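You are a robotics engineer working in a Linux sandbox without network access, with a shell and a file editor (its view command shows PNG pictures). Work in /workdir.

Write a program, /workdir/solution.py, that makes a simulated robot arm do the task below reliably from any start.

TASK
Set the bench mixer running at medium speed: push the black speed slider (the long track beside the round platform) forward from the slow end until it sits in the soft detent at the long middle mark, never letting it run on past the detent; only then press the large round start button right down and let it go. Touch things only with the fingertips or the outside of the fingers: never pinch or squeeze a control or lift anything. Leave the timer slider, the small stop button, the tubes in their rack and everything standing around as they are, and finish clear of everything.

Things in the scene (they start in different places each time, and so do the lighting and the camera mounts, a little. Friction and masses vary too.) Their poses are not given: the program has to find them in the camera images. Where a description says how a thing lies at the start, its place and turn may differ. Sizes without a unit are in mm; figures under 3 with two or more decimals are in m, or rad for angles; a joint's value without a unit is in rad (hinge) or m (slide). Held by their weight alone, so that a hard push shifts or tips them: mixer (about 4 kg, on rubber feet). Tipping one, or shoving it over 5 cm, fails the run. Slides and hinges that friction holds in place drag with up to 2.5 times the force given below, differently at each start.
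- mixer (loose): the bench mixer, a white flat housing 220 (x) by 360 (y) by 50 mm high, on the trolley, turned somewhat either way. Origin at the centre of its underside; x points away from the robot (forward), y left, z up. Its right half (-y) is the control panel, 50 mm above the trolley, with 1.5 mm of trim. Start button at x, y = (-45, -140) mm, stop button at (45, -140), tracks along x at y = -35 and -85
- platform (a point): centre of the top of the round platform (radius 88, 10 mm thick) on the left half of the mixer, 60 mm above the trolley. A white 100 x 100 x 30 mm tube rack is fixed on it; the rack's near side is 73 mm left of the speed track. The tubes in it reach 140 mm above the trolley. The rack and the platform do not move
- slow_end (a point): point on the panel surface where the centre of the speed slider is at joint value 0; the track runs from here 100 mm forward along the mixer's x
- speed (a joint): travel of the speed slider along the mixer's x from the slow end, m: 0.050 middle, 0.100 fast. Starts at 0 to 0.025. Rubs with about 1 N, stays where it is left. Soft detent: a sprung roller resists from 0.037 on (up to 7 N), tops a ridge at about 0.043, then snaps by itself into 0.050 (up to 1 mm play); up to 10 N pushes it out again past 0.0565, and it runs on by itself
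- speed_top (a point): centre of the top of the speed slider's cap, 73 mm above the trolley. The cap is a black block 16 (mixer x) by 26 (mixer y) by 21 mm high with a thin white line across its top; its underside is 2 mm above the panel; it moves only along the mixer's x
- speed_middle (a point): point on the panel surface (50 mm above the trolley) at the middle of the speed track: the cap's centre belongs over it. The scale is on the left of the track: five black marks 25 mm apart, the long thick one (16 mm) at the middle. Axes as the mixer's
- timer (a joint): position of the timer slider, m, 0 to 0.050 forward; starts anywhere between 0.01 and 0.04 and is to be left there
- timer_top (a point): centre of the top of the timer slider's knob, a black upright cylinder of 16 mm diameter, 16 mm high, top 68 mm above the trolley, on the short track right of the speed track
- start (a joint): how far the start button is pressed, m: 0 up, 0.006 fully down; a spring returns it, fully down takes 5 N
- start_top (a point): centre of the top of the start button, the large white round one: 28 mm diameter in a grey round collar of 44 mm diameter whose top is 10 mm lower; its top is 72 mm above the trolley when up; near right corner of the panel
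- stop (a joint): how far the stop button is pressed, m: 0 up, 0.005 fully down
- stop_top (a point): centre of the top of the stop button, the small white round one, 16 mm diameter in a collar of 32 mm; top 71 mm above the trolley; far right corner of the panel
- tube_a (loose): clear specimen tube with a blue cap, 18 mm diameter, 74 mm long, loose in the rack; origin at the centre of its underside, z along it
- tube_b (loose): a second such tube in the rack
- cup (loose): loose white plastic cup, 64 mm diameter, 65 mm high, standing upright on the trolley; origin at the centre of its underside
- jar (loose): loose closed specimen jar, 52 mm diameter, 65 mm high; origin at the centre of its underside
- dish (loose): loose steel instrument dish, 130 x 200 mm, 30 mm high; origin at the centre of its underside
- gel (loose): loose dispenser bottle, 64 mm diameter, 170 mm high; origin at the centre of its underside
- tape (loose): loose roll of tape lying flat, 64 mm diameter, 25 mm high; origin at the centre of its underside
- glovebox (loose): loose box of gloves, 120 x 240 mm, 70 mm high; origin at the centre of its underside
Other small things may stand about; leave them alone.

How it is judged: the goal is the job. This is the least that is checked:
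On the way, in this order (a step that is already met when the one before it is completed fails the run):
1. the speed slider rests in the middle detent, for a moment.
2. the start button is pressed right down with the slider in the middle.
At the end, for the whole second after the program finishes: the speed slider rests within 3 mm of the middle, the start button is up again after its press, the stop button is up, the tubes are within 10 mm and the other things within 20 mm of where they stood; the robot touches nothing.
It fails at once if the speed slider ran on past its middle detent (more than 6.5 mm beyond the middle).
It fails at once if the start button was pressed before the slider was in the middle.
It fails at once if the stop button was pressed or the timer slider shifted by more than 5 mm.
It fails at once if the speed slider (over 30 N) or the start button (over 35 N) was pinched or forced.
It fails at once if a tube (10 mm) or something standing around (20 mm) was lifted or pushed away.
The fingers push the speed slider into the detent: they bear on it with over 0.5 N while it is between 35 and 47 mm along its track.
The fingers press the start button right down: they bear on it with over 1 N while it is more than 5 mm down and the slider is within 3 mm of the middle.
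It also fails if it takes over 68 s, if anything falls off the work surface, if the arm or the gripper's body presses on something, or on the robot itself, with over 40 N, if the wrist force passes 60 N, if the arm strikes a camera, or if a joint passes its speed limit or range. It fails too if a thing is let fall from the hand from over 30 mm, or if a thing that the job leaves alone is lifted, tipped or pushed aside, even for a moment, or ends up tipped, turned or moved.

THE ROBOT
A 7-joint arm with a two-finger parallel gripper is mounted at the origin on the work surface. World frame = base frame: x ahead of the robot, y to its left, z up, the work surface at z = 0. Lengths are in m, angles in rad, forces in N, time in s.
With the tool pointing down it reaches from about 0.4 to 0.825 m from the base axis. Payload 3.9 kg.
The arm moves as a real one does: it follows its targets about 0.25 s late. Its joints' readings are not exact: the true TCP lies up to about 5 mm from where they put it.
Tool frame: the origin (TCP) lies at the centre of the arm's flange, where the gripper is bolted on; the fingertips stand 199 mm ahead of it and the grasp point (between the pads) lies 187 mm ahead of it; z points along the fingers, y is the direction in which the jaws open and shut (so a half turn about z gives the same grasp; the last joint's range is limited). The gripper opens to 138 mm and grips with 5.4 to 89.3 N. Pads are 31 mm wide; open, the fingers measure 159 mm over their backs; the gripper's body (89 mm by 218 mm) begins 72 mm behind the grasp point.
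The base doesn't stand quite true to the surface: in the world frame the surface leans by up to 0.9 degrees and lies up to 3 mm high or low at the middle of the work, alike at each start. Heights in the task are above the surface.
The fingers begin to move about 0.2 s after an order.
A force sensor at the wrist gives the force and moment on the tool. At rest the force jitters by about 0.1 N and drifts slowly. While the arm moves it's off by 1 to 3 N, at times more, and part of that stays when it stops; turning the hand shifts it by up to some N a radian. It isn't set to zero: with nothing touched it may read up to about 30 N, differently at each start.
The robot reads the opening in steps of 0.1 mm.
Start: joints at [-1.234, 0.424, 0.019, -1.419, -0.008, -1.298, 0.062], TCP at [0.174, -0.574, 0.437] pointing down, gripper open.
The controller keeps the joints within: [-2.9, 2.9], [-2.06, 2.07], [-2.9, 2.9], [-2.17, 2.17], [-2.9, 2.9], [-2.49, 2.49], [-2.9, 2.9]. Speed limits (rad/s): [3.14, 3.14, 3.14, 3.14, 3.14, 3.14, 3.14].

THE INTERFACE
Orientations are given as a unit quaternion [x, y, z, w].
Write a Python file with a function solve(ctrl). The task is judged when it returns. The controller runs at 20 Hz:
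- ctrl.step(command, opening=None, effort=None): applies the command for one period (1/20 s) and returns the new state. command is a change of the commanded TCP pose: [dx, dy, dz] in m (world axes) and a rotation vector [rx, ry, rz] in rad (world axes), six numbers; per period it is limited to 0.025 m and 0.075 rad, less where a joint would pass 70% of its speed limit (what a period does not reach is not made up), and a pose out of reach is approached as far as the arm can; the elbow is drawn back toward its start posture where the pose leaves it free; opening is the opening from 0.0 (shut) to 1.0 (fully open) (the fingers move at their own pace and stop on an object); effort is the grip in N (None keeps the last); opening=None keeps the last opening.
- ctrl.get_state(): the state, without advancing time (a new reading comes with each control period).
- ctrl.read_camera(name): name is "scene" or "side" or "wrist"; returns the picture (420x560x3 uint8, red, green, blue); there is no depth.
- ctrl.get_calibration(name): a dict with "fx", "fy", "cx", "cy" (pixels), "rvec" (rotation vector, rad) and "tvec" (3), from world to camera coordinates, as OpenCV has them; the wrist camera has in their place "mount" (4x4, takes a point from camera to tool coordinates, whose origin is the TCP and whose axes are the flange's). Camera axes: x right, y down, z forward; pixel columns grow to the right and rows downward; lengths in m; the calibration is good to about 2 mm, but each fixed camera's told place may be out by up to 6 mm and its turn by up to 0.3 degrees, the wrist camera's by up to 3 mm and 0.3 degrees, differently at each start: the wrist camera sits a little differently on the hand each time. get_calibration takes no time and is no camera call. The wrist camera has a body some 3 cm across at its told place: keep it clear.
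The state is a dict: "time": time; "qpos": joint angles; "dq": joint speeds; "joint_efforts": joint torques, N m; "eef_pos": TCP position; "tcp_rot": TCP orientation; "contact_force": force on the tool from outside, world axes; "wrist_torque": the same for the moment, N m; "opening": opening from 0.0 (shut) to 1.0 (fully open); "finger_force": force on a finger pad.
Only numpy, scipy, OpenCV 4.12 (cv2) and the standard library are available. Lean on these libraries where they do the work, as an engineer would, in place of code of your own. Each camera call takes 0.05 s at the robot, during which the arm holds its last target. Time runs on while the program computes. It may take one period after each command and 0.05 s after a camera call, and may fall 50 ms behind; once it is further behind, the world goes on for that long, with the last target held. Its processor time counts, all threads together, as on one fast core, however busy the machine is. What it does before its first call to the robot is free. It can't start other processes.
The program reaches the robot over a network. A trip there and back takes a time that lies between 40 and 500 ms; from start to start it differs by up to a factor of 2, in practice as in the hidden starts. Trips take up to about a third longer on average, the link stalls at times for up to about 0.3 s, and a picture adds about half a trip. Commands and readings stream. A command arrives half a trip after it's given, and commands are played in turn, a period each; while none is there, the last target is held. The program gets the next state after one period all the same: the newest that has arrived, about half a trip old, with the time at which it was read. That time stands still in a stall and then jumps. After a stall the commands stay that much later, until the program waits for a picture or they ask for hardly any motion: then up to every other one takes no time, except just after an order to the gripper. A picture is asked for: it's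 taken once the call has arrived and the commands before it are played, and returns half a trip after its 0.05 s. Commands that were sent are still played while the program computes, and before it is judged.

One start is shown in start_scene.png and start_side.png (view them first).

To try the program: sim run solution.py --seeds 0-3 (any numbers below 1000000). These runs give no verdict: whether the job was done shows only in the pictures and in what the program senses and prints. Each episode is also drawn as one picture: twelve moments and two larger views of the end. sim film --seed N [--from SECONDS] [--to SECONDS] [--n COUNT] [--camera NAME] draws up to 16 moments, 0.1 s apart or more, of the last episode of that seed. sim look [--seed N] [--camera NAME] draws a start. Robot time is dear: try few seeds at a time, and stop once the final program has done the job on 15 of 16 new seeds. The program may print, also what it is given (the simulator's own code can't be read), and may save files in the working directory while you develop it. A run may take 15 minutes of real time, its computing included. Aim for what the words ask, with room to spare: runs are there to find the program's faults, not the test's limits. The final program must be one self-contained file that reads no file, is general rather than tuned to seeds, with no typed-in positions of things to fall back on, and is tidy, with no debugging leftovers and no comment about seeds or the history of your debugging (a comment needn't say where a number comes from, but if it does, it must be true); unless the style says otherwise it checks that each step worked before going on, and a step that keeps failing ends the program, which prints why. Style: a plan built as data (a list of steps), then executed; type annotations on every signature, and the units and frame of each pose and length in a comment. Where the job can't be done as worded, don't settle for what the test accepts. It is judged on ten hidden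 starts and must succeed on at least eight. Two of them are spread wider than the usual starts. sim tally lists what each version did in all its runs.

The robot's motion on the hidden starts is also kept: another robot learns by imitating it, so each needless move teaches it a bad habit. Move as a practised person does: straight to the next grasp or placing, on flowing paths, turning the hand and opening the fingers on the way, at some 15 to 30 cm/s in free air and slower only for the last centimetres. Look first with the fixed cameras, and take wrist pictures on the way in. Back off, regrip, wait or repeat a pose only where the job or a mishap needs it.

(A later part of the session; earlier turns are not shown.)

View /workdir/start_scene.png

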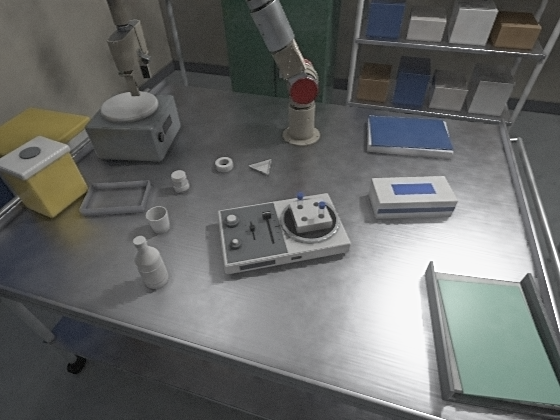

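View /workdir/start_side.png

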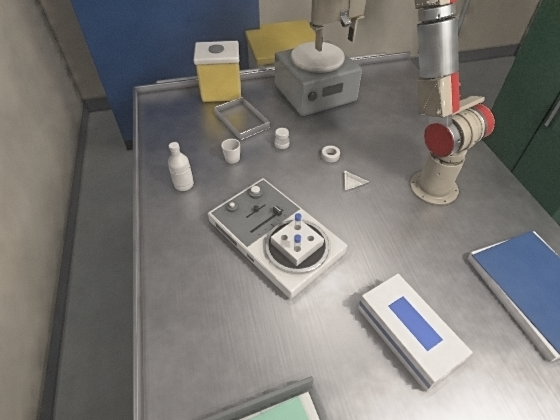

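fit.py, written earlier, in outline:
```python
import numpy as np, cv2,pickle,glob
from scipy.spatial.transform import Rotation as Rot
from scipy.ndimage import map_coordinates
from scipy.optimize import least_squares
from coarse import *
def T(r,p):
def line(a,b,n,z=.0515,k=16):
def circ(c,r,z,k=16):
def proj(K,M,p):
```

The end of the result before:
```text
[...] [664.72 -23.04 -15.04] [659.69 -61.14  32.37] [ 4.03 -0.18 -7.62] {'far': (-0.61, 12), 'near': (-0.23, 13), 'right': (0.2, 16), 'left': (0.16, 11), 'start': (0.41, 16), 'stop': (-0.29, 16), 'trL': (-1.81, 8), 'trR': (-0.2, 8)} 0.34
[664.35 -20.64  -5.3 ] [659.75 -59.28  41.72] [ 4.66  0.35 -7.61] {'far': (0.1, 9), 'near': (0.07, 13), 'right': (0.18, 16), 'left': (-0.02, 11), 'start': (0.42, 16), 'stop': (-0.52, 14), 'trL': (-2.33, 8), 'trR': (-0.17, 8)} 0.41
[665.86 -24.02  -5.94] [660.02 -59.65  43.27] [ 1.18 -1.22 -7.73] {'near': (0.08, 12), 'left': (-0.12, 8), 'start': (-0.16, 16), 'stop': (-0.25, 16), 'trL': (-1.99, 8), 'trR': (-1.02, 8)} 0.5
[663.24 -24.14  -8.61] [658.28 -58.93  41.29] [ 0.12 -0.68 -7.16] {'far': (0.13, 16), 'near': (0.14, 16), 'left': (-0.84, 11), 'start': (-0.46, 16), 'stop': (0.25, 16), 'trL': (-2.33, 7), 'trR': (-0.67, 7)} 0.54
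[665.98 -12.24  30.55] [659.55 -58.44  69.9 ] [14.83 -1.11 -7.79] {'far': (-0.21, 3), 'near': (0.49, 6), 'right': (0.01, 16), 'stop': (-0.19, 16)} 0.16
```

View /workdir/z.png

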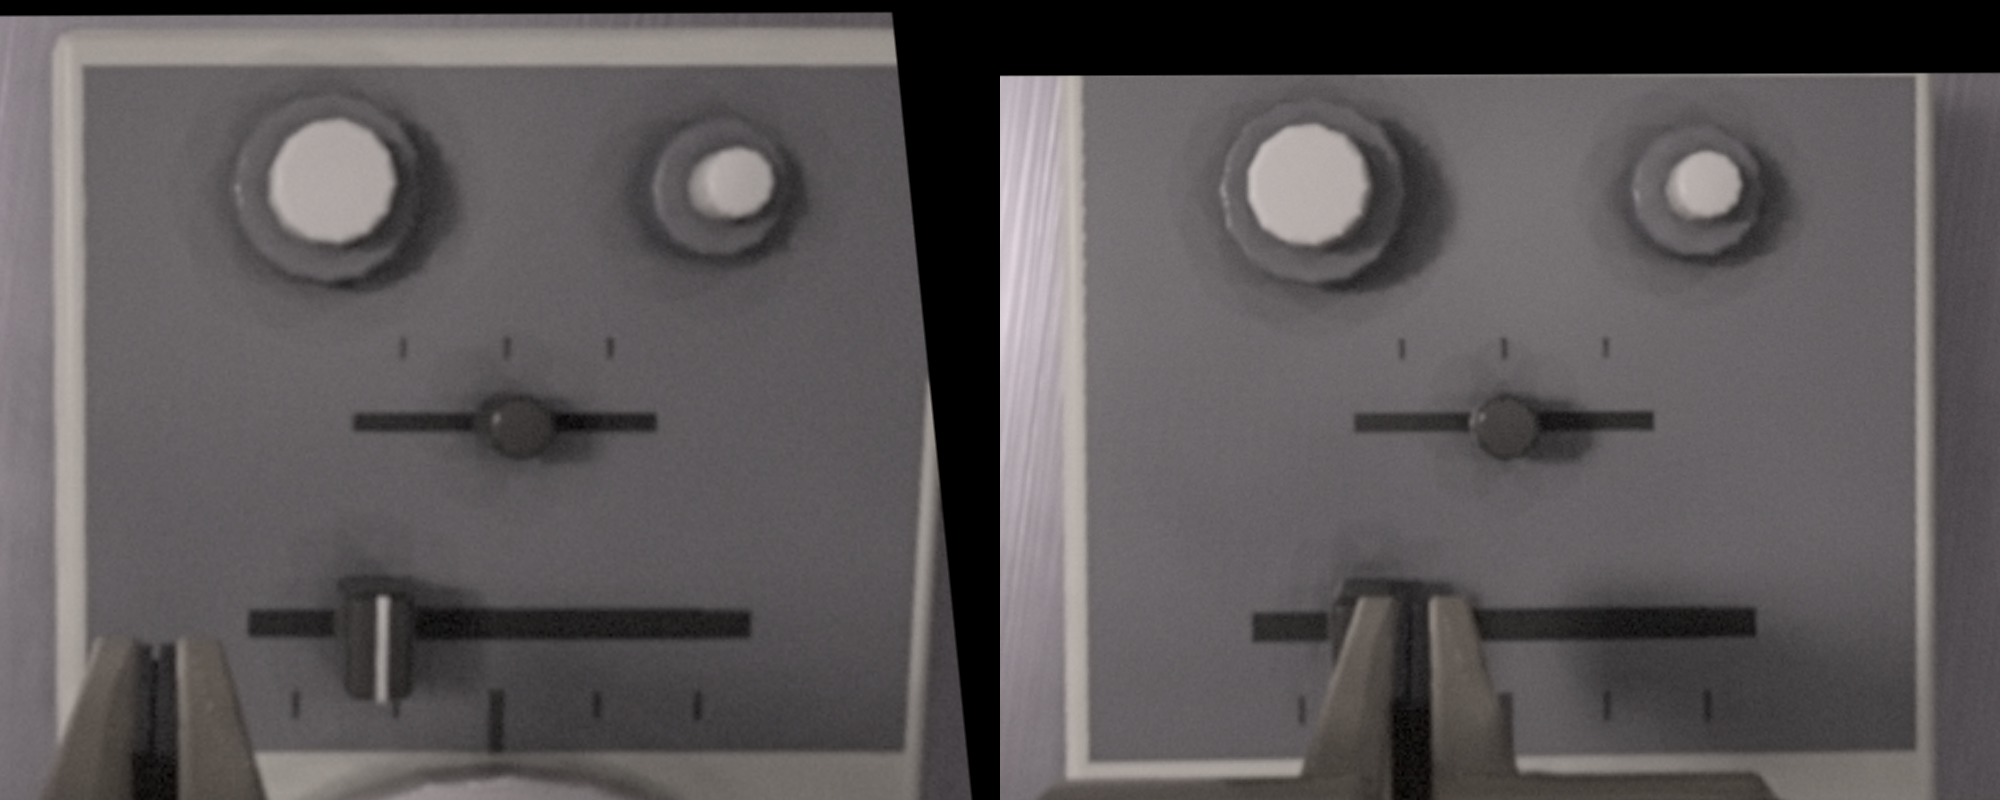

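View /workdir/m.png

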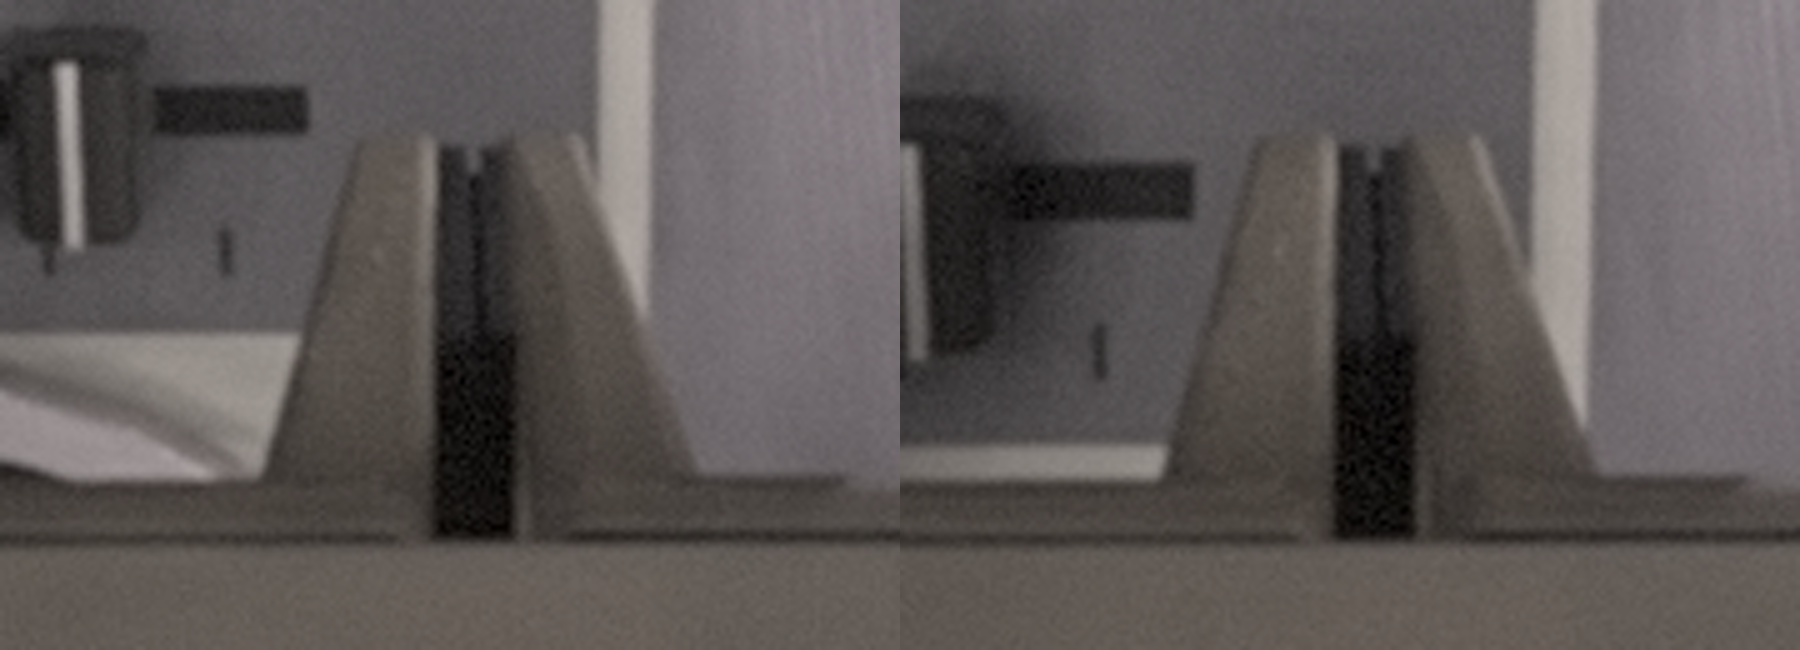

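```bash
cd /workdir; cat > ba.py <<'E'
from fit import *
import sys
def model(p):
    hx,ry,ly,tw,tl,ttw,ttl,mw,rs,rp,zp=p
    L=lambda a,b,n,k=16:line(a,b,n,zp,k)
    G={'far':L((hx,-.165),(hx,-.012),(1,0)),'near':L((-hx,-.165),(-hx,-.012),(-1,0)),'right':L((-.095,ry),(.095,ry),(0,-1)),
    'left':L((-.095,ly),(.095,ly),(0,1)),'start':circ((-.045,-.14),rs,.072,24),'stop':circ((.045,-.14),rp,.071,24),
    'trL':L((.012,-.035+tw),(.055,-.035+tw),(0,1),8),'trR':L((.012,-.035-tw),(.055,-.035-tw),(0,-1),8),
    'te':L((tl,-.037),(tl,-.033),(1,0),3),'tn':L((-tl,-.037),(-tl,-.033),(-1,0),3),
    'tte':L((ttl,-.086),(ttl,-.084),(1,0),3),'ttn':L((-ttl,-.086),(-ttl,-.084),(-1,0),3),
    'ttL':np.vstack([L((s*.028,-.085+ttw),(s*.034,-.085+ttw),(0,1),3) for s in(1,-1)]),'ttR':np.vstack([L((s*.028,-.085-ttw),(s*.034,-.085-ttw),(0,-1),3) for s in(1,-1)])}
    for x in (.025,.05,-.05):
        G[f'm{x}']=np.vstack([L((x+s*mw,-.015),(x+s*mw,-.012),(s,0),3) for s in (1,-1)])
    for x in (.025,0,-.025):
        G[f't{x}']=np.vstack([L((x+s*mw,-.104),(x+s*mw,-.102),(s,0),3) for s in (1,-1)])
    return G
p0=np.array([.104,-.174,-.002,.0035,.062,.002,.037,.0008,.0145,.008,.0515])
def meas(img,K,M,E,w):
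    g=cv2.GaussianBlur(cv2.cvtColor(img,cv2.COLOR_RGB2GRAY).astype('f4'),(0,0),.7)
    u=proj(K,M,E[:,:3]); tg=np.cross(E[:,3:],[0,0,1]); t=proj(K,M,E[:,:3]+1e-3*tg)-u
    n=np.c_[-t[:,1],t[:,0]]; n/=np.linalg.norm(n,axis=1)[:,None]; n*=np.sign(((proj(K,M,E[:,:3]+1e-3*E[:,3:])-u)*n).sum(1))[:,None]
    s=np.arange(-w,w+.01,.1); q=u[:,None]+s[None,:,None]*n[:,None]
    pr=map_coordinates(g,[q[...,1],q[...,0]],order=3,mode='nearest'); d=pr[:,10:]-pr[:,:-10]; k=d.argmax(1)
    ok=(d.max(1)>4)&(u[:,0]>5)&(u[:,0]<554)&(u[:,1]>5)&(u[:,1]<300)&~((abs(u[:,0]-283)<48)&(u[:,1]>230))&(k>0)&(k<d.shape[1]-1)
    return u+s[k+5][:,None]*n,n,ok
o=pickle.load(open(glob.glob('d/q*')[0],'rb')); c=o['wrist_c'];b=o['b']
K=np.array([[c['fx'],0,c['cx']],[0,c['fy'],c['cy']],[0,0,1]]); M0=T(Rot.from_euler('z',b[3]),[b[1],b[2],0])
pics=o['pics'][:5]; Cs=[np.linalg.inv(T(Rot.from_quat(s['tcp_rot']),s['eef_pos'])@c['mount']) for i,_,s in pics]
Ms=[fit(p[0],K,C,M0)[0] for p,C in zip(pics,Cs)]
x=np.r_[p0,np.zeros(30),0,0]
pose=lambda x,j:Ms[j]@T(Rot.from_rotvec(x[14+6*j:17+6*j]),x[11+6*j:14+6*j])
G=model(p0);lab=np.concatenate([[k]*len(v) for k,v in G.items()])
def pj(x,j,E):
    u=proj(K,Cs[j]@pose(x,j),E[:,:3]); d=(u-K[:2,2])/K[0,0]
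    return K[:2,2]+K[0,0]*d*(1+x[-1]*(d*d).sum(1,keepdims=True))*(1+x[-2])
for w in (6,4,3,3):
    E=np.vstack(list(model(x[:11]).values())); ms=[meas(pics[j][0],K,Cs[j]@pose(x,j),E,w) for j in range(5)]
    def f(x,sep=False):
        E=np.vstack(list(model(x[:11]).values()))
        r=[((pj(x,j,E)-m)*n).sum(1)[ok] for j,(m,n,ok) in enumerate(ms)]
        return r if sep else np.r_[np.concatenate(r),x[-2]*1e3,(x[10]-.0515)*1e3,x[-1]*float(sys.argv[1])]
    x=least_squares(f,x,loss='soft_l1',f_scale=.3,x_scale=1e-3).x
print(x[:11]*1e3,x[-2:]*100)
for j,r in enumerate(f(x,True)):
    M=pose(x,j);ok=ms[j][2]
    print((M@[0,-.035,.05,1])[:3]*1e3,np.degrees(Rot.from_matrix(M[:3,:3]).as_rotvec()),np.median(abs(r)).round(2),{k:round(float(np.median(r[lab[ok]==k])),1) for k in G if (lab[ok]==k).any()})
E
python3 ba.py 1; python3 ba.py 1e5
```

```text
[ 101.93 -169.67   -2.35    3.83   61.91    2.23   36.67    0.92   13.48    7.44   52.87] [-0.01 -0.86]
[661.92 -47.98  44.59] [-0.42 -0.06 -6.98] 0.12 {'far': -0.0, 'near': -0.1, 'right': -0.0, 'left': -0.1, 'start': 0.1, 'stop': 0.0, 'trL': 0.2, 'trR': 0.1, 'te': -0.0, 'tn': 0.0, 'tte': 0.1, 'ttn': 0.2, 'ttL': 0.1, 'ttR': 0.2, 'm0.025': -0.3, 'm0.05': -0.4, 'm-0.05': -0.4, 't0.025': -0.2, 't0': -0.3, 't-0.025': -0.1}
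[658.45 -61.38  35.3 ] [-0.78 -0.01 -7.73] 0.14 {'far': 0.1, 'near': 0.0, 'right': -0.0, 'left': 0.0, 'start': 0.1, 'stop': 0.1, 'trL': 0.1, 'trR': -0.1, 'te': -0.1, 'tn': -0.1, 'tte': -0.0, 'ttn': -0.1, 'ttL': -0.3, 'ttR': 0.4, 'm0.025': -0.2, 'm0.05': -0.3, 't0.025': -0.0, 't0': -0.1, 't-0.025': 0.1}
[658.39 -59.34  44.04] [-0.67  0.15 -7.61] 0.17 {'far': -0.0, 'near': 0.0, 'right': 0.1, 'left': -0.1, 'start': 0.0, 'stop': 0.1, 'trL': 0.1, 'trR': -0.1, 'te': -0.2, 'tn': 0.3, 'tte': -0.3, 'ttn': 0.1, 'ttL': 0.0, 'ttR': 0.1, 'm0.025': -0.1, 'm0.05': -0.2, 'm-0.05': -0.2, 't0.025': 0.1, 't0': 0.1, 't-0.025': 0.1}
[658.62 -59.66  44.08] [-0.76  0.06 -7.64] 0.19 {'near': 0.0, 'left': -0.0, 'start': -0.1, 'stop': -0.1, 'trL': 0.0, 'trR': -0.2, 'te': -0.1, 'tte': -0.1, 'ttn': 0.1, 'ttL': -0.3, 'ttR': 0.1, 'm0.025': -0.2, 'm0.05': -0.1, 'm-0.05': 0.1, 't0.025': 0.2, 't0': 0.2, 't-0.025': 0.2}
[659.03 -59.3   44.25] [-0.6   0.22 -7.55] 0.16 {'far': -0.0, 'near': -0.1, 'left': 0.1, 'start': -0.2, 'stop': -0.1, 'trL': -0.1, 'trR': -0.1, 'te': 0.1, 'tn': 0.3, 'tte': -0.2, 'ttn': 0.1, 'ttL': -0.3, 'ttR': 0.0, 'm0.025': 0.1, 'm0.05': -0.0, 't0.025': 0.3, 't0': 0.4, 't-0.025': 0.3}
[ 101.85 -169.51   -2.43    3.83   61.9     2.23   36.69    0.93   13.48    7.45   53.31] [ 0. -0.]
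[661.86 -47.87  44.07] [-0.28  0.22 -6.97] 0.12 {'far': 0.0, 'near': -0.1, 'right': -0.1, 'left': -0.1, 'start': 0.1, 'stop': 0.1, 'trL': 0.2, 'trR': 0.1, 'te': -0.0, 'tn': 0.1, 'tte': 0.0, 'ttn': 0.3, 'ttL': 0.1, 'ttR': 0.2, 'm0.025': -0.4, 'm0.05': -0.4, 'm-0.05': -0.5, 't0.025': -0.3, 't0': -0.3, 't-0.025': -0.2}
[658.4  -61.25  34.65] [-0.63  0.34 -7.71] 0.11 {'far': 0.1, 'near': 0.0, 'right': 0.0, 'left': 0.1, 'start': 0.1, 'stop': 0.1, 'trL': 0.2, 'trR': -0.1, 'te': -0.1, 'tn': -0.0, 'tte': -0.1, 'ttn': 0.0, 'ttL': -0.2, 'ttR': 0.3, 'm0.025': -0.2, 'm0.05': -0.2, 't0.025': -0.0, 't0': -0.1, 't-0.025': 0.1}
[658.34 -59.22  43.35] [-0.54  0.47 -7.58] 0.16 {'far': 0.0, 'near': -0.0, 'right': 0.1, 'left': -0.1, 'start': -0.0, 'stop': 0.1, 'trL': 0.1, 'trR': -0.1, 'te': -0.2, 'tn': 0.3, 'tte': -0.4, 'ttn': 0.2, 'ttL': 0.1, 'ttR': 0.1, 'm0.025': -0.1, 'm0.05': -0.2, 'm-0.05': -0.2, 't0.025': 0.0, 't0': 0.1, 't-0.025': 0.0}
[658.56 -59.53  43.36] [-0.63  0.37 -7.6 ] 0.19 {'near': -0.1, 'left': -0.1, 'start': -0.2, 'stop': -0.1, 'trL': 0.1, 'trR': -0.3, 'te': -0.1, 'tte': -0.1, 'ttn': 0.2, 'ttL': -0.2, 'ttR': 0.0, 'm0.025': -0.2, 'm0.05': -0.2, 'm-0.05': 0.1, 't0.025': 0.3, 't0': 0.2, 't-0.025': 0.2}
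[659.02 -59.25  43.66] [-0.45  0.33 -7.54] 0.16 {'far': 0.0, 'near': -0.1, 'left': 0.1, 'start': -0.1, 'stop': -0.1, 'trL': -0.1, 'trR': -0.1, 'te': 0.1, 'tn': 0.3, 'tte': -0.3, 'ttn': 0.2, 'ttL': -0.4, 'ttR': -0.0, 'm0.025': 0.1, 'm0.05': -0.0, 't0.025': 0.3, 't0': 0.4, 't-0.025': 0.3}
```

```bash
cd /workdir; cat > solution.py <<'E'
"""Set the bench mixer to medium speed and start it, using the shut fingers as a pusher.

Units are m, rad, N and s unless a comment says otherwise. Frames:
  world   the robot's base frame, as the joint readings give it
  mixer   origin at the centre of its underside, x forward along the tracks, y left, z up
  tool    origin at the flange, z along the fingers, y across the jaws
  camera  x right, y down, z forward
A pose is a 4x4 matrix that takes points from the thing's own frame to the frame named.

The hand points down with its jaws along the track. The back of one finger then meets the
cap squarely, the long gripper body stays clear of the tubes, and the wrist camera looks
at the control panel.
"""
from __future__ import annotations

from dataclasses import dataclass, field
from typing import Any, Callable, NamedTuple, Sequence

import cv2
import numpy as np
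from scipy.ndimage import map_coordinates, uniform_filter1d
from scipy.optimize import least_squares
from scipy.spatial.transform import Rotation

# The mixer: m, mixer frame.
PANEL_Z = 0.0515
PANEL_HALF_X, PANEL_RIGHT_Y, PANEL_LEFT_Y = 0.102, -0.170, -0.002
TRACK_Y, TRACK_HALF_X, TRACK_HALF_Y = -0.035, 0.062, 0.004
TIMER_Y, TIMER_HALF_X, TIMER_HALF_Y = -0.085, 0.037, 0.0023
CAP_TOP_Z, CAP_HALF_X = 0.073, 0.008         # the cap's centre is at x = 0 in the detent
START_TOP, START_RADIUS = np.array([-0.045, -0.140, 0.072]), 0.0136
STOP_TOP, STOP_RADIUS = np.array([0.045, -0.140, 0.071]), 0.0076
PLATFORM_Y = 0.088
START_TRAVEL = 0.006

# The hand: m, tool frame.
TIP = np.array([0.0, 0.0, 0.199])            # between the fingertips
FINGER_BACK = 0.0105                         # along y, from the tip point to a shut finger's back
FINGER_SIDE = 0.0155                         # along x, to the side that the camera sees
HAND_IN_MIXER = Rotation.from_euler("xz", [np.pi, -np.pi / 2])
GRIP = 40.0                                  # N, keeps the empty jaws firmly shut

# The motion: fingertip positions in m, mixer frame; speeds in m/s.
HOVER = np.array([-0.078, TRACK_Y, 0.105])
PUSH_Z = 0.061
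CROSS_Z = 0.095                              # above every control
TRAVEL_Z = 0.215                             # above the things standing around
PUSH_GOAL = -0.0025                          # cap's x: past the ridge, the detent does the rest
DETENT_TOLERANCE = 0.0025
FAST, BRISK, NEAR, PUSH, PRESS = 0.28, 0.18, 0.08, 0.035, 0.012
PERIOD = 0.05                                # s


class StepFailed(Exception):
    """A step's own check found that it did not work."""


# ---------------------------------------------------------------- geometry

def make_pose(turn: Rotation, position: Sequence[float]) -> np.ndarray:
    pose = np.eye(4)
    pose[:3, :3], pose[:3, 3] = turn.as_matrix(), position
    return pose


def transform(pose: np.ndarray, points: np.ndarray) -> np.ndarray:
    return np.asarray(points) @ pose[:3, :3].T + pose[:3, 3]


def yaw_of(pose: np.ndarray) -> float:
    return float(np.arctan2(pose[1, 0], pose[0, 0]))


def circle(x: float, y: float, radius: float) -> np.ndarray:
    angles = np.linspace(0, 2 * np.pi, 24, endpoint=False)
    return np.column_stack([x + radius * np.cos(angles), y + radius * np.sin(angles)])


def box(half_x: float, y_low: float, y_high: float) -> np.ndarray:
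    return np.array([[-half_x, y_low], [half_x, y_low], [half_x, y_high], [-half_x, y_high]])


def intrinsics(calibration: dict[str, Any]) -> np.ndarray:
    c = calibration
    return np.array([[c["fx"], 0, c["cx"]], [0, c["fy"], c["cy"]], [0, 0, 1]])


# ---------------------------------------------------------------- vision

@dataclass
class View:
    grey: np.ndarray                         # the picture, grey levels 0 to 255
    usable: np.ndarray                       # 1 where the hand does not hide the scene
    matrix: np.ndarray                       # 3x3 camera matrix, pixels
    camera: np.ndarray                       # pose of the camera, world frame

    def project(self, pose: np.ndarray, points: np.ndarray) -> np.ndarray:
        """Pixels (column, row) of points given in the frame whose world pose is `pose`."""
        rays = transform(np.linalg.inv(self.camera) @ pose, points) @ self.matrix.T
        return rays[..., :2] / rays[..., 2:]


def to_grey(picture: np.ndarray) -> np.ndarray:
    return cv2.cvtColor(picture, cv2.COLOR_RGB2GRAY).astype(np.float32)


def sample(image: np.ndarray, pixels: np.ndarray) -> np.ndarray:
    return map_coordinates(image, [pixels[..., 1], pixels[..., 0]], order=1)


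# The mixer's looks, back to front: outline (m, mixer frame), lowest and highest z, shade.
SHAPES = [
    (box(0.110, -0.180, 0.180), 0.050, 0.050, 1.0),
    (box(PANEL_HALF_X, PANEL_RIGHT_Y, PANEL_LEFT_Y), PANEL_Z, PANEL_Z, 0.55),
    (box(TRACK_HALF_X, TRACK_Y - TRACK_HALF_Y, TRACK_Y + TRACK_HALF_Y), PANEL_Z, PANEL_Z, 0.1),
    (box(TIMER_HALF_X, TIMER_Y - TIMER_HALF_Y, TIMER_Y + TIMER_HALF_Y), PANEL_Z, PANEL_Z, 0.1),
    (circle(*START_TOP[:2], START_RADIUS), 0.066, START_TOP[2], 1.0),
    (circle(*STOP_TOP[:2], STOP_RADIUS), 0.066, STOP_TOP[2], 1.0),
    (circle(0.0, PLATFORM_Y, 0.078), 0.060, 0.060, 0.1),
    (box(0.050, PLATFORM_Y - 0.050, PLATFORM_Y + 0.050), 0.060, 0.090, 0.95),
]


def draw_mixer(yaw: float, eye: np.ndarray, cell: float, half: int) -> np.ndarray:
    """The turned mixer as seen from `eye` (m, from its origin), laid onto the panel's plane.

    The drawing has 2 * half + 1 cells of `cell` m each way and is 0 outside the mixer.
    """
    drawing = np.zeros((2 * half + 1, 2 * half + 1), np.float32)
    turn = Rotation.from_euler("z", yaw).as_matrix()[:2, :2]
    for outline, low, high, shade in SHAPES:
        from_eye = outline @ turn.T - eye[:2]
        flat = np.vstack([eye[:2] + from_eye * (eye[2] - PANEL_Z) / (eye[2] - z) for z in (low, high)])
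        corners = np.round((flat / cell + half) * 16).astype(np.int32)
        cv2.fillConvexPoly(drawing, cv2.convexHull(corners), shade, shift=4)
    return drawing


def match_mixer(views: Sequence[View], centre: np.ndarray, span: float, yaws: np.ndarray,
                cell: float) -> tuple[np.ndarray, float]:
    """Search `span` m around `centre` (m, world) for the mixer: its world pose and correlation."""
    half = int(0.215 / cell)
    steps = np.arange(-half - int(span / cell), half + int(span / cell) + 1) * cell
    plane = np.dstack([*np.meshgrid(steps, steps), np.full((steps.size,) * 2, PANEL_Z)]) + centre
    flats = []
    for view in views:
        pixels = view.project(np.eye(4), plane).astype(np.float32)
        flat = np.log(cv2.remap(view.grey, pixels, None, cv2.INTER_LINEAR) + 20)
        seen = cv2.remap(view.usable, pixels, None, cv2.INTER_LINEAR) > 0.99
        flats.append(np.where(seen, flat - np.median(flat[seen]), 0).astype(np.float32))
    best_pose, best_score = np.eye(4), -1.0
    for yaw in yaws:
        scores = 0.0
        for view, flat in zip(views, flats):
            drawing = draw_mixer(yaw, view.camera[:3, 3] - centre, cell, half)
            mask = (drawing > 0).astype(np.float32)
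            pattern = (drawing - drawing.sum() / mask.sum()) * mask
            product, total, squares = (cv2.matchTemplate(a, b, cv2.TM_CCORR) for a, b in
                                       ((flat, pattern), (flat, mask), (flat * flat, mask)))
            spread = np.maximum(squares - total ** 2 / mask.sum(), 0.005 * mask.sum())
            scores = scores + product / (np.sqrt(spread) * np.linalg.norm(pattern) * len(views))
        _, score, _, (column, row) = cv2.minMaxLoc(scores)
        if score > best_score:
            position = centre + [steps[column + half], steps[row + half], 0.0]
            best_pose, best_score = make_pose(Rotation.from_euler("z", yaw), position), score
    return best_pose, best_score


def panel_edges() -> tuple[np.ndarray, np.ndarray]:
    """Points on the panel's fixed edges (m, mixer frame), and their dark-to-light directions."""
    x, right, left = PANEL_HALF_X, PANEL_RIGHT_Y, PANEL_LEFT_Y
    lines = [((-0.095, right), (0.095, right), (0, -1), 20), ((-0.095, left), (0.095, left), (0, 1), 20)]
    for side in (-1, 1):
        track_y, timer_y = TRACK_Y + side * TRACK_HALF_Y, TIMER_Y + side * TIMER_HALF_Y
        lines += [((side * x, right + 0.006), (side * x, left - 0.006), (side, 0), 20),
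                  ((0.020, track_y), (0.058, track_y), (0, side), 8),
                  ((0.029, timer_y), (0.034, timer_y), (0, side), 2),
                  ((-0.029, timer_y), (-0.034, timer_y), (0, side), 2),
                  ((side * TIMER_HALF_X, TIMER_Y - 0.001), (side * TIMER_HALF_X, TIMER_Y + 0.001), (side, 0), 3)]
    lines.append(((TRACK_HALF_X, TRACK_Y - 0.002), (TRACK_HALF_X, TRACK_Y + 0.002), (1, 0), 4))
    points = [np.linspace((*a, PANEL_Z), (*b, PANEL_Z), count) for a, b, _, count in lines]
    normals = [np.tile((*normal, 0.0), (count, 1)) for _, _, normal, count in lines]
    outward = np.pad(circle(0.0, 0.0, 1.0), ((0, 0), (0, 1)))
    for top, radius in ((START_TOP, START_RADIUS), (STOP_TOP, STOP_RADIUS)):
        points.append(top + radius * outward)
        normals.append(-outward)
    return np.vstack(points), np.vstack(normals)


def fit_panel(view: View, guess: np.ndarray) -> np.ndarray:
    """Refine the mixer's world pose until the panel's edges lie on those in the picture."""
    points, normals = panel_edges()
    smooth = cv2.GaussianBlur(view.grey, (0, 0), 0.8)

    def moved(change: np.ndarray) -> np.ndarray:
        return guess @ make_pose(Rotation.from_rotvec(change[3:]), change[:3])

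    def misses(change: np.ndarray) -> np.ndarray:
        """Pixels from each edge point to its edge, then a weak pull toward lying level."""
        across = ((view.project(moved(change), points) - found) * directions).sum(axis=1)
        return np.append(across[good], 20 * moved(change)[2, :2])

    change = np.zeros(6)
    for reach in (14, 7, 3, 3):              # pixels searched either side of each edge
        pixels = view.project(moved(change), points)
        along = view.project(moved(change), points + 1e-3 * np.cross([0, 0, 1], normals)) - pixels
        directions = along[:, ::-1] * [-1, 1] / np.linalg.norm(along, axis=1, keepdims=True)
        offsets = np.arange(-reach, reach + 0.1, 0.2)
        scan = pixels[:, None] + offsets[:, None] * directions[:, None]
        rise = sample(smooth, scan + 0.7 * directions[:, None]) - sample(smooth, scan - 0.7 * directions[:, None])
        found = scan[np.arange(len(scan)), rise.argmax(axis=1)]
        visible = sample(view.usable, scan).min(axis=1) > 0.99
        good = visible & (rise.max(axis=1) > 3)
        if good.sum() < 40:
            raise StepFailed("too little of the panel shows in the wrist picture")
        change = least_squares(misses, change, loss="soft_l1", f_scale=reach / 10, x_scale=1e-3, max_nfev=8).x
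    agreeing = (np.abs(misses(change)[:-2]) < 1.0).sum() / visible.sum()
    if agreeing < 0.65:
        raise StepFailed(f"only {agreeing:.0%} of the panel's edges fit the wrist picture")
    return moved(change)


def find_cap(view: View, mixer: np.ndarray, from_x: float) -> float:
    """The x (m, mixer frame) of the white line on the speed cap, looked for beyond `from_x`."""
    cell, flank = 0.0002, 18                 # m; cells from the line to the black beside it
    xs = np.arange(from_x - flank * cell, 0.058, cell)
    ys = np.linspace(TRACK_Y - 0.009, TRACK_Y + 0.001, 11)
    strip = np.dstack([*np.meshgrid(xs, ys), np.full((ys.size, xs.size), CAP_TOP_Z)])
    profile = np.log(np.median(sample(view.grey, view.project(mixer, strip)), axis=0) + 10)
    profile = uniform_filter1d(profile, 9)
    ridge = profile[flank:-flank] - np.maximum(profile[:-2 * flank], profile[2 * flank:])
    if ridge.max() < 0.25:
        raise StepFailed("the white line on the speed cap is not to be seen")
    return float(xs[flank + ridge.argmax()])


def centre_mount(grey: np.ndarray, matrix: np.ndarray, mount: np.ndarray) -> np.ndarray:
    """Correct the camera's pose (tool frame) along y by the dark gap between the shut fingers."""
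    cell, gap, flank = 0.0001, 26, 10        # m; cells in half the gap; cells either side of its edge
    ys = np.arange(-100, 101) * cell
    across, along = np.meshgrid(ys, np.linspace(0.140, 0.165, 26))
    side = np.dstack([np.full(across.shape, FINGER_SIDE), across, along])
    pixels = View(grey, grey, matrix, mount).project(np.eye(4), side)
    profile = np.log(sample(grey, pixels).mean(axis=0) + 10)
    rise = uniform_filter1d(np.gradient(profile), 2 * flank)
    darkness = rise[2 * gap:] - rise[:-2 * gap]
    corrected = mount.copy()
    corrected[1, 3] -= ys[gap + darkness.argmax()]
    if abs(corrected[1, 3] - mount[1, 3]) > 0.005:
        raise StepFailed("the shut fingers are not where the wrist camera should see them")
    return corrected


def hand_mask(shape: tuple[int, ...]) -> np.ndarray:
    """1 on the pixels of a wrist picture that the gripper and its shut fingers never cover."""
    usable = np.zeros(shape, np.float32)
    usable[2:290, 2:-2] = 1
    cv2.fillConvexPoly(usable, np.array([[246, 226], [316, 226], [336, 290], [226, 290]]), 0)
    return usable


# ---------------------------------------------------------------- motion

class Leg(NamedTuple):
    tip: np.ndarray                          # where the fingertips go: m, world frame
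    speed: float                             # m/s


class Arm:
    """Streams smooth fingertip paths, with the fingers shut, and keeps track of the target."""

    def __init__(self, ctrl: Any) -> None:
        self.ctrl = ctrl
        self.states: list[dict[str, Any]] = []
        self.anchor()

    def anchor(self) -> None:
        """With the arm at rest, take the pose it reports as the target that it holds."""
        self.states.append(self.ctrl.get_state())
        self.turn = Rotation.from_quat(self.states[-1]["tcp_rot"])
        self.tip = self.tip_of(self.states[-1])      # m, world frame

    @staticmethod
    def tip_of(state: dict[str, Any]) -> np.ndarray:
        return state["eef_pos"] + Rotation.from_quat(state["tcp_rot"]).apply(TIP)

    def flange(self) -> np.ndarray:
        """The tool's target pose, world frame."""
        return make_pose(self.turn, self.tip - self.turn.apply(TIP))

    def send(self, tip: np.ndarray, turn: Rotation) -> None:
        shift = tip - turn.apply(TIP) - self.flange()[:3, 3]
        command = np.append(shift, (turn * self.turn.inv()).as_rotvec())
        self.states.append(self.ctrl.step(command, opening=0.0, effort=GRIP))
        self.tip, self.turn = tip, turn

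    def follow(self, legs: Sequence[Leg], turn: Rotation, blend: float = 0.4,
               until: Callable[[], bool] = lambda: False) -> None:
        """Run through the legs, blending each change of velocity over `blend` s.

        The hand comes round to `turn` (world frame) before the last leg.
        """
        corners = np.array([self.tip] + [leg.tip for leg in legs])
        lengths = np.linalg.norm(np.diff(corners, axis=0), axis=1)
        times = np.append(0, np.cumsum(np.maximum(lengths / [leg.speed for leg in legs], PERIOD)))
        window = np.hanning(round(blend / PERIOD) + 2)[1:-1]
        clock = np.arange(2 - window.size, np.ceil(times[-1] / PERIOD) + window.size) * PERIOD
        tracks = [np.interp(clock, times, axis) for axis in corners.T]
        tracks.append(np.interp(clock, [0, times[max(len(legs) - 1, 1)]], [0, 1]))
        path = np.column_stack([np.convolve(track, window / window.sum(), "valid") for track in tracks])
        first_turn, swing = self.turn, (turn * self.turn.inv()).as_rotvec()
        for point in path:
            self.send(point[:3], Rotation.from_rotvec(point[3] * swing) * first_turn)
            if until():
                return

    def settle(self, speed: float) -> None:
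        """Hold the target until fresh readings show the fingertips slower than `speed` m/s."""
        began = len(self.states)
        for _ in range(60):
            self.send(self.tip, self.turn)
            fresh = list({state["time"]: state for state in self.states[began:]}.values())[-3:]
            if len(fresh) == 3:
                moved = np.linalg.norm(self.tip_of(fresh[-1]) - self.tip_of(fresh[0]))
                if moved < speed * (fresh[-1]["time"] - fresh[0]["time"]):
                    return
        raise StepFailed("the arm does not come to rest")

    def upward_force(self) -> float:
        """N, world z, over the last two readings; it includes the sensor's offset."""
        return float(np.mean([state["contact_force"][2] for state in self.states[-2:]]))


# ---------------------------------------------------------------- the steps

@dataclass
class Job:
    ctrl: Any
    arm: Arm
    mixer: np.ndarray = field(default_factory=lambda: np.eye(4))     # its pose, world frame
    cap_x: float = np.nan                    # the speed cap's centre: m, mixer frame

    def leg(self, point: Sequence[float], speed: float) -> Leg:
        """A leg to `point` (m, mixer frame)."""
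        return Leg(transform(self.mixer, point), speed)

    def hand_turn(self) -> Rotation:
        return Rotation.from_euler("z", yaw_of(self.mixer)) * HAND_IN_MIXER

    def tip(self) -> np.ndarray:
        """The fingertips' target: m, mixer frame."""
        return transform(np.linalg.inv(self.mixer), self.arm.tip)

    def fixed_view(self, name: str) -> View:
        grey, calibration = to_grey(self.ctrl.read_camera(name)), self.ctrl.get_calibration(name)
        camera = np.linalg.inv(make_pose(Rotation.from_rotvec(calibration["rvec"]), calibration["tvec"]))
        return View(grey, np.ones_like(grey), intrinsics(calibration), camera)

    def wrist_view(self) -> View:
        self.arm.settle(0.012)
        grey, calibration = to_grey(self.ctrl.read_camera("wrist")), self.ctrl.get_calibration("wrist")
        self.arm.anchor()
        matrix = intrinsics(calibration)
        mount = centre_mount(grey, matrix, np.asarray(calibration["mount"]))
        return View(grey, hand_mask(grey.shape), matrix, self.arm.flange() @ mount)


def find_mixer(job: Job) -> None:
    """Search all of the surface ahead of the robot in both fixed cameras."""
    views = [job.fixed_view(name) for name in ("scene", "side")]
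    ahead = np.array([0.62, 0.0, 0.0])       # m, world frame: the middle of the arm's reach
    rough, _ = match_mixer(views, ahead, 0.40, np.radians(np.arange(-60, 61, 6)), 0.006)
    yaws = yaw_of(rough) + np.radians(np.arange(-6, 6.1, 1.5))
    job.mixer, score = match_mixer(views, rough[:3, 3], 0.02, yaws, 0.003)
    if score < 0.45:
        raise StepFailed(f"nothing looks like the mixer (best correlation {score:.2f})")


def reach_panel(job: Job) -> None:
    """Fly over the things standing around and come down behind the slow end of the track."""
    start, above = job.arm.tip, transform(job.mixer, [*HOVER[:2], TRAVEL_Z])
    bend = above + 0.07 * (start - above) / np.linalg.norm(start - above)
    line = np.linspace(start, bend, 8)[1:]
    radii = np.linalg.norm(line[:, :2], axis=1, keepdims=True)
    line[:, :2] *= np.maximum(min(0.46, radii[-1, 0]) / radii, 1)    # not too near the base
    legs = [Leg(point, FAST) for point in line]
    legs += [job.leg(HOVER + [0, 0, 0.035], FAST), job.leg(HOVER, BRISK)]
    job.arm.follow(legs, job.hand_turn(), blend=0.6)


def measure_panel(job: Job) -> None:
    """Fix the panel and the speed cap relative to the fingers."""
    view = job.wrist_view()
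    if np.linalg.norm(job.tip() - HOVER) > 0.03 or job.arm.states[-1]["opening"] > 0.02:
        raise StepFailed("the hand has not arrived over the panel with its fingers shut")
    yaws = yaw_of(job.mixer) + np.radians([-3, 0, 3])
    rough, _ = match_mixer([view], job.mixer[:3, 3], 0.03, yaws, 0.003)
    job.mixer = fit_panel(view, rough)
    job.cap_x = find_cap(view, job.mixer, -0.053)


def push_slider(job: Job) -> None:
    """Push the cap just over the ridge with the back of a finger, and see that it snapped in."""
    touch = job.cap_x - CAP_HALF_X - FINGER_BACK             # fingertip x: m, mixer frame
    end = PUSH_GOAL - CAP_HALF_X - FINGER_BACK
    if job.cap_x > DETENT_TOLERANCE:
        raise StepFailed("the speed slider is beyond the middle")
    if job.tip()[2] > CAP_TOP_Z:
        legs = [job.leg([touch - 0.014, TRACK_Y, PUSH_Z + 0.008], NEAR),
                job.leg([touch - 0.009, TRACK_Y, PUSH_Z], NEAR / 2), job.leg([end, TRACK_Y, PUSH_Z], PUSH)]
    else:                                    # a push fell short: add what the cap still lacks
        lacking = np.clip(PUSH_GOAL - job.cap_x, 0.0, 0.005)
        legs = [job.leg(job.tip() + [lacking, 0, 0], PUSH)]
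    job.arm.follow(legs, job.hand_turn())
    view = job.wrist_view()
    job.mixer = fit_panel(view, job.mixer)
    job.cap_x = find_cap(view, job.mixer, job.tip()[0] + FINGER_BACK + 0.004)
    if abs(job.cap_x) > DETENT_TOLERANCE:
        raise StepFailed(f"the speed slider is {1000 * job.cap_x:+.1f} mm from the middle")


def reach_button(job: Job) -> None:
    """Lift back off the cap and arc past the timer knob to just over the start button."""
    x, y, z = START_TOP
    job.arm.follow([job.leg([x + 0.008, TRACK_Y - 0.010, CROSS_Z], BRISK),
                    job.leg([x, y + 0.008, CROSS_Z], BRISK),
                    job.leg([x, y, z + 0.010], NEAR)], job.hand_turn())


def press_button(job: Job) -> None:
    arm = job.arm
    arm.settle(0.012)
    free = arm.upward_force()
    arm.follow([job.leg(START_TOP - [0, 0, START_TRAVEL + 0.002], PRESS)], job.hand_turn(),
               until=lambda: arm.upward_force() - free > 7)
    for _ in range(24):
        arm.send(arm.tip, arm.turn)
        if arm.upward_force() - free > 15:
            break


def withdraw(job: Job) -> None:
    job.arm.follow([job.leg(START_TOP + [0, 0, 0.07], BRISK)], job.hand_turn())
    job.arm.settle(0.03)


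class Step(NamedTuple):
    name: str
    action: Callable[[Job], None]            # raises StepFailed when its check fails
    tries: int


PLAN = [
    Step("find the mixer", find_mixer, 3),
    Step("reach the panel", reach_panel, 1),
    Step("measure the panel", measure_panel, 3),
    Step("push the speed slider into the detent", push_slider, 4),
    Step("reach the start button", reach_button, 1),
    Step("press the start button", press_button, 3),
    Step("let go and withdraw", withdraw, 1),
]


def run_step(step: Step, job: Job) -> bool:
    for attempt in range(1, step.tries + 1):
        try:
            step.action(job)
            return True
        except StepFailed as reason:
            print(f"{step.name}, try {attempt} of {step.tries}: {reason}")
    return False


def solve(ctrl: Any) -> None:
    job = Job(ctrl, Arm(ctrl))
    for step in PLAN:
        if not run_step(step, job):
            print(f"Stopped: could not {step.name}.")
            return
    print("Done: the mixer is set to medium speed and started.")
E
cat > devtail.py <<'E'

# ---- development wrapper
import pickle as _pk, time as _tm
_solve=solve; _run=run_step; _L={'log':[],'pics':[],'marks':[],'cal':{}}
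class _C:
    def __init__(s,c): s.c=c
    def get_state(s): return s.c.get_state()
    def get_calibration(s,n): _L['cal'][n]=s.c.get_calibration(n); return _L['cal'][n]
    def read_camera(s,n):
        a=s.c.get_state(); i=s.c.read_camera(n); _L['pics'].append((n,i,a,s.c.get_state())); return i
    def step(s,c,**k):
        r=s.c.step(c,**k); _L['log'].append((np.array(c),r)); return r
def run_step(step,job):
    r=_run(step,job); t=job.ctrl.get_state()['time']
    _L['marks'].append((step.name,len(_L['log']),job.mixer.copy(),job.cap_x,job.arm.tip.copy()))
    print(f"  {t:5.2f} {step.name[:18]:18} mixer {np.round(job.mixer[:3,3]*1e3,1)} yaw {np.degrees(yaw_of(job.mixer)):.1f} cap {job.cap_x*1e3:.1f} tip {np.round(job.tip()*1e3,1)}")
    return r
def solve(ctrl):
    try: _solve(_C(ctrl))
    finally:
        n=f'/workdir/d/r{int(_tm.time()*100)%10**8}.pkl'; _pk.dump(_L,open(n,'wb')); print(n)
E
cat > off.py <<'E'
import pickle,glob,time,numpy as np
from solution import *
np.set_printoptions(precision=2,suppress=True)
class C:
    def __init__(s,o): s.o=o
    def read_camera(s,n): return s.o[n]
    def get_calibration(s,n): return s.o[n+'_c']
for f in sorted(glob.glob('d/[pq]*')):
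    o=pickle.load(open(f,'rb')); j=Job(C(o),None); t=time.process_time(); find_mixer(j); print(j.mixer[:3,3],np.degrees(yaw_of(j.mixer)),time.process_time()-t,
      match_mixer([j.fixed_view(n) for n in('scene','side')],j.mixer[:3,3],.01,[yaw_of(j.mixer)],.003)[1])
for i,_,s in o['pics'][:5]:
    t=time.process_time();g=to_grey(i);K=intrinsics(o['wrist_c']);m=centre_mount(g,K,o['wrist_c']['mount'])
    v=View(g,hand_mask(g.shape),K,make_pose(Rotation.from_quat(s['tcp_rot']),s['eef_pos'])@m)
    r,sc=match_mixer([v],j.mixer[:3,3],.03,yaw_of(j.mixer)+np.radians([-3,0,3]),.003);t1=time.process_time()
    M=fit_panel(v,r)
    try:c=find_cap(v,M,-.053)
    except StepFailed: c=np.nan
    print(m[1,3]*1e3,r[:3,3]*1e3,sc,transform(M,[0,-.035,.05])*1e3,np.degrees(Rotation.from_matrix(M[:3,:3]).as_rotvec()),c,t1-t,time.process_time()-t1)
E
python3 off.py
```

```text
[0.57 0.2  0.  ] 7.500000000000001 0.09451200299999996 0.7043533325195312
[ 0.67 -0.01  0.  ] -19.5 0.09224838000000002 0.7483086585998535
[ 0.66 -0.03  0.  ] -7.500000000000001 0.09331024099999996 0.7137799263000488
-1.8240312891892454 [665. -12.   0.] 0.5086857676506042 [662.8  -47.9   44.11] [-0.12 -0.61 -6.94] -0.032400000000000144 0.011222512000000018 0.017017993000000065
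-1.8240312891892454 [671. -27.   0.] 0.37606462836265564 [659.21 -61.31  35.29] [-0.39 -0.29 -7.68] -0.032200000000000145 0.010966148000000064 0.01739386300000012
-2.0240312891892454 [665. -24.   0.] 0.408528208732605 [659.44 -59.28  44.07] [-0.16 -0.01 -7.6 ] -0.032400000000000144 0.011175241000000113 0.015890572999999852
-2.0240312891892454 [671. -27.   0.] 0.38926804065704346 [659.82 -59.47  44.68] [ 0.14  0.11 -7.68] -0.03260000000000014 0.010779598000000057 0.01604694200000001
-2.124031289189245 [668. -24.   0.] 0.24834060668945312 [660.07 -59.2   45.12] [-0.13 -0.   -7.55] nan 0.010568727999999972 0.01492392099999984
```

```bash
cd /workdir; python3 - <<'E'
s=open('solution.py').read()
s=s.replace("""    flats = []
""","""    middle = slice(steps.size // 2 - half, steps.size // 2 + half + 1)
    flats, in_sight = [], []
""")
s=s.replace("""0).astype(np.float32))
    best_pose""","""0).astype(np.float32))
        in_sight.append(seen[middle, middle])
    best_pose""")
s=s.replace("for view, flat in zip(views, flats):","for view, flat, seen in zip(views, flats, in_sight):")
s=s.replace("mask = (drawing > 0).astype(np.float32)\n            pattern = (drawing - drawing.sum() / mask.sum()) * mask","mask = ((drawing > 0) & seen).astype(np.float32)\n            pattern = (drawing - drawing[mask > 0].mean()) * mask")
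open('solution.py','w').write(s)
E
python3 off.py
cat > an.py <<'E'
import pickle,glob,sys,os,numpy as np,cv2
from solution import *
import matplotlib; matplotlib.use('Agg'); import matplotlib.pyplot as plt
E
python3 an.py; cat solution.py devtail.py > dev.py; sim run dev.py --seeds 5
```

```text
[0.57 0.2  0.  ] 7.500000000000001 0.14446817899999997 0.704353392124176
[ 0.67 -0.01  0.  ] -19.5 0.08457842399999993 0.7483087778091431
[ 0.66 -0.03  0.  ] -7.500000000000001 0.08222270300000001 0.7137799263000488
-1.8240312891892454 [665. -12.   0.] 0.6948129534721375 [662.8  -47.9   44.11] [-0.12 -0.61 -6.94] -0.032400000000000144 0.009770787000000114 0.015038120999999904
-1.8240312891892454 [671. -27.   0.] 0.5348751544952393 [659.21 -61.31  35.29] [-0.39 -0.29 -7.68] -0.032200000000000145 0.009471467000000011 0.014354600999999967
-2.0240312891892454 [665. -24.   0.] 0.625531017780304 [659.44 -59.28  44.07] [-0.16 -0.01 -7.6 ] -0.032400000000000144 0.00963418699999985 0.013562701000000121
-2.0240312891892454 [665. -27.   0.] 0.6634451746940613 [659.84 -59.46  44.73] [ 0.24  0.11 -7.69] -0.03280000000000014 0.00947198699999996 0.012959790000000027
-2.124031289189245 [659. -24.   0.] 0.5671544075012207 [660.07 -59.19  45.08] [-0.15 -0.01 -7.55] nan 0.00946597700000007 0.013643359999999882
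seed 5: ran (16.92 s, 0.11 s of it while the program computed)
  peaks (forces smoothed over 0.04 s; joint_speed as a share of its limit): {'wrist_N': 29.39, 'joint_speed': 0.28}
  printed:
       0.90 find the mixer     mixer [596. 120.   0.] yaw -21.0 cap nan tip [-142.8 -799.   231.8]
       4.55 reach the panel    mixer [596. 120.   0.] yaw -21.0 cap nan tip [-78. -35. 105.]
       6.25 measure the panel  mixer [597.  118.9  -5.1] yaw -20.9 cap -42.0 tip [-82.8 -36.  115.7]
      10.12 push the speed sli mixer [596.5 120.5  -4.7] yaw -20.4 cap 0.6 tip [-20.7 -34.8  60.8]
      11.37 reach the start bu mixer [596.5 120.5  -4.7] yaw -20.4 cap 0.6 tip [ -45. -140.   82.]
      13.93 press the start bu mixer [596.5 120.5  -4.7] yaw -20.4 cap 0.6 tip [ -45. -140.   64.]
      15.32 let go and withdra mixer [596.5 120.5  -4.7] yaw -20.4 cap 0.6 tip [ -45. -140.  142.]
    Done: the mixer is set to medium speed and started.
    /workdir/d/r22344607.pkl
seed 5 drawn, picture: /workdir/pics/film_4_5.png
1 run
Traceback (most recent call last):
  File "/workdir/an.py", line 3, in <module>
    import matplotlib; matplotlib.use('Agg'); import matplotlib.pyplot as plt
    ^^^^^^^^^^^^^^^^^
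ModuleNotFoundError: No module named 'matplotlib'
```

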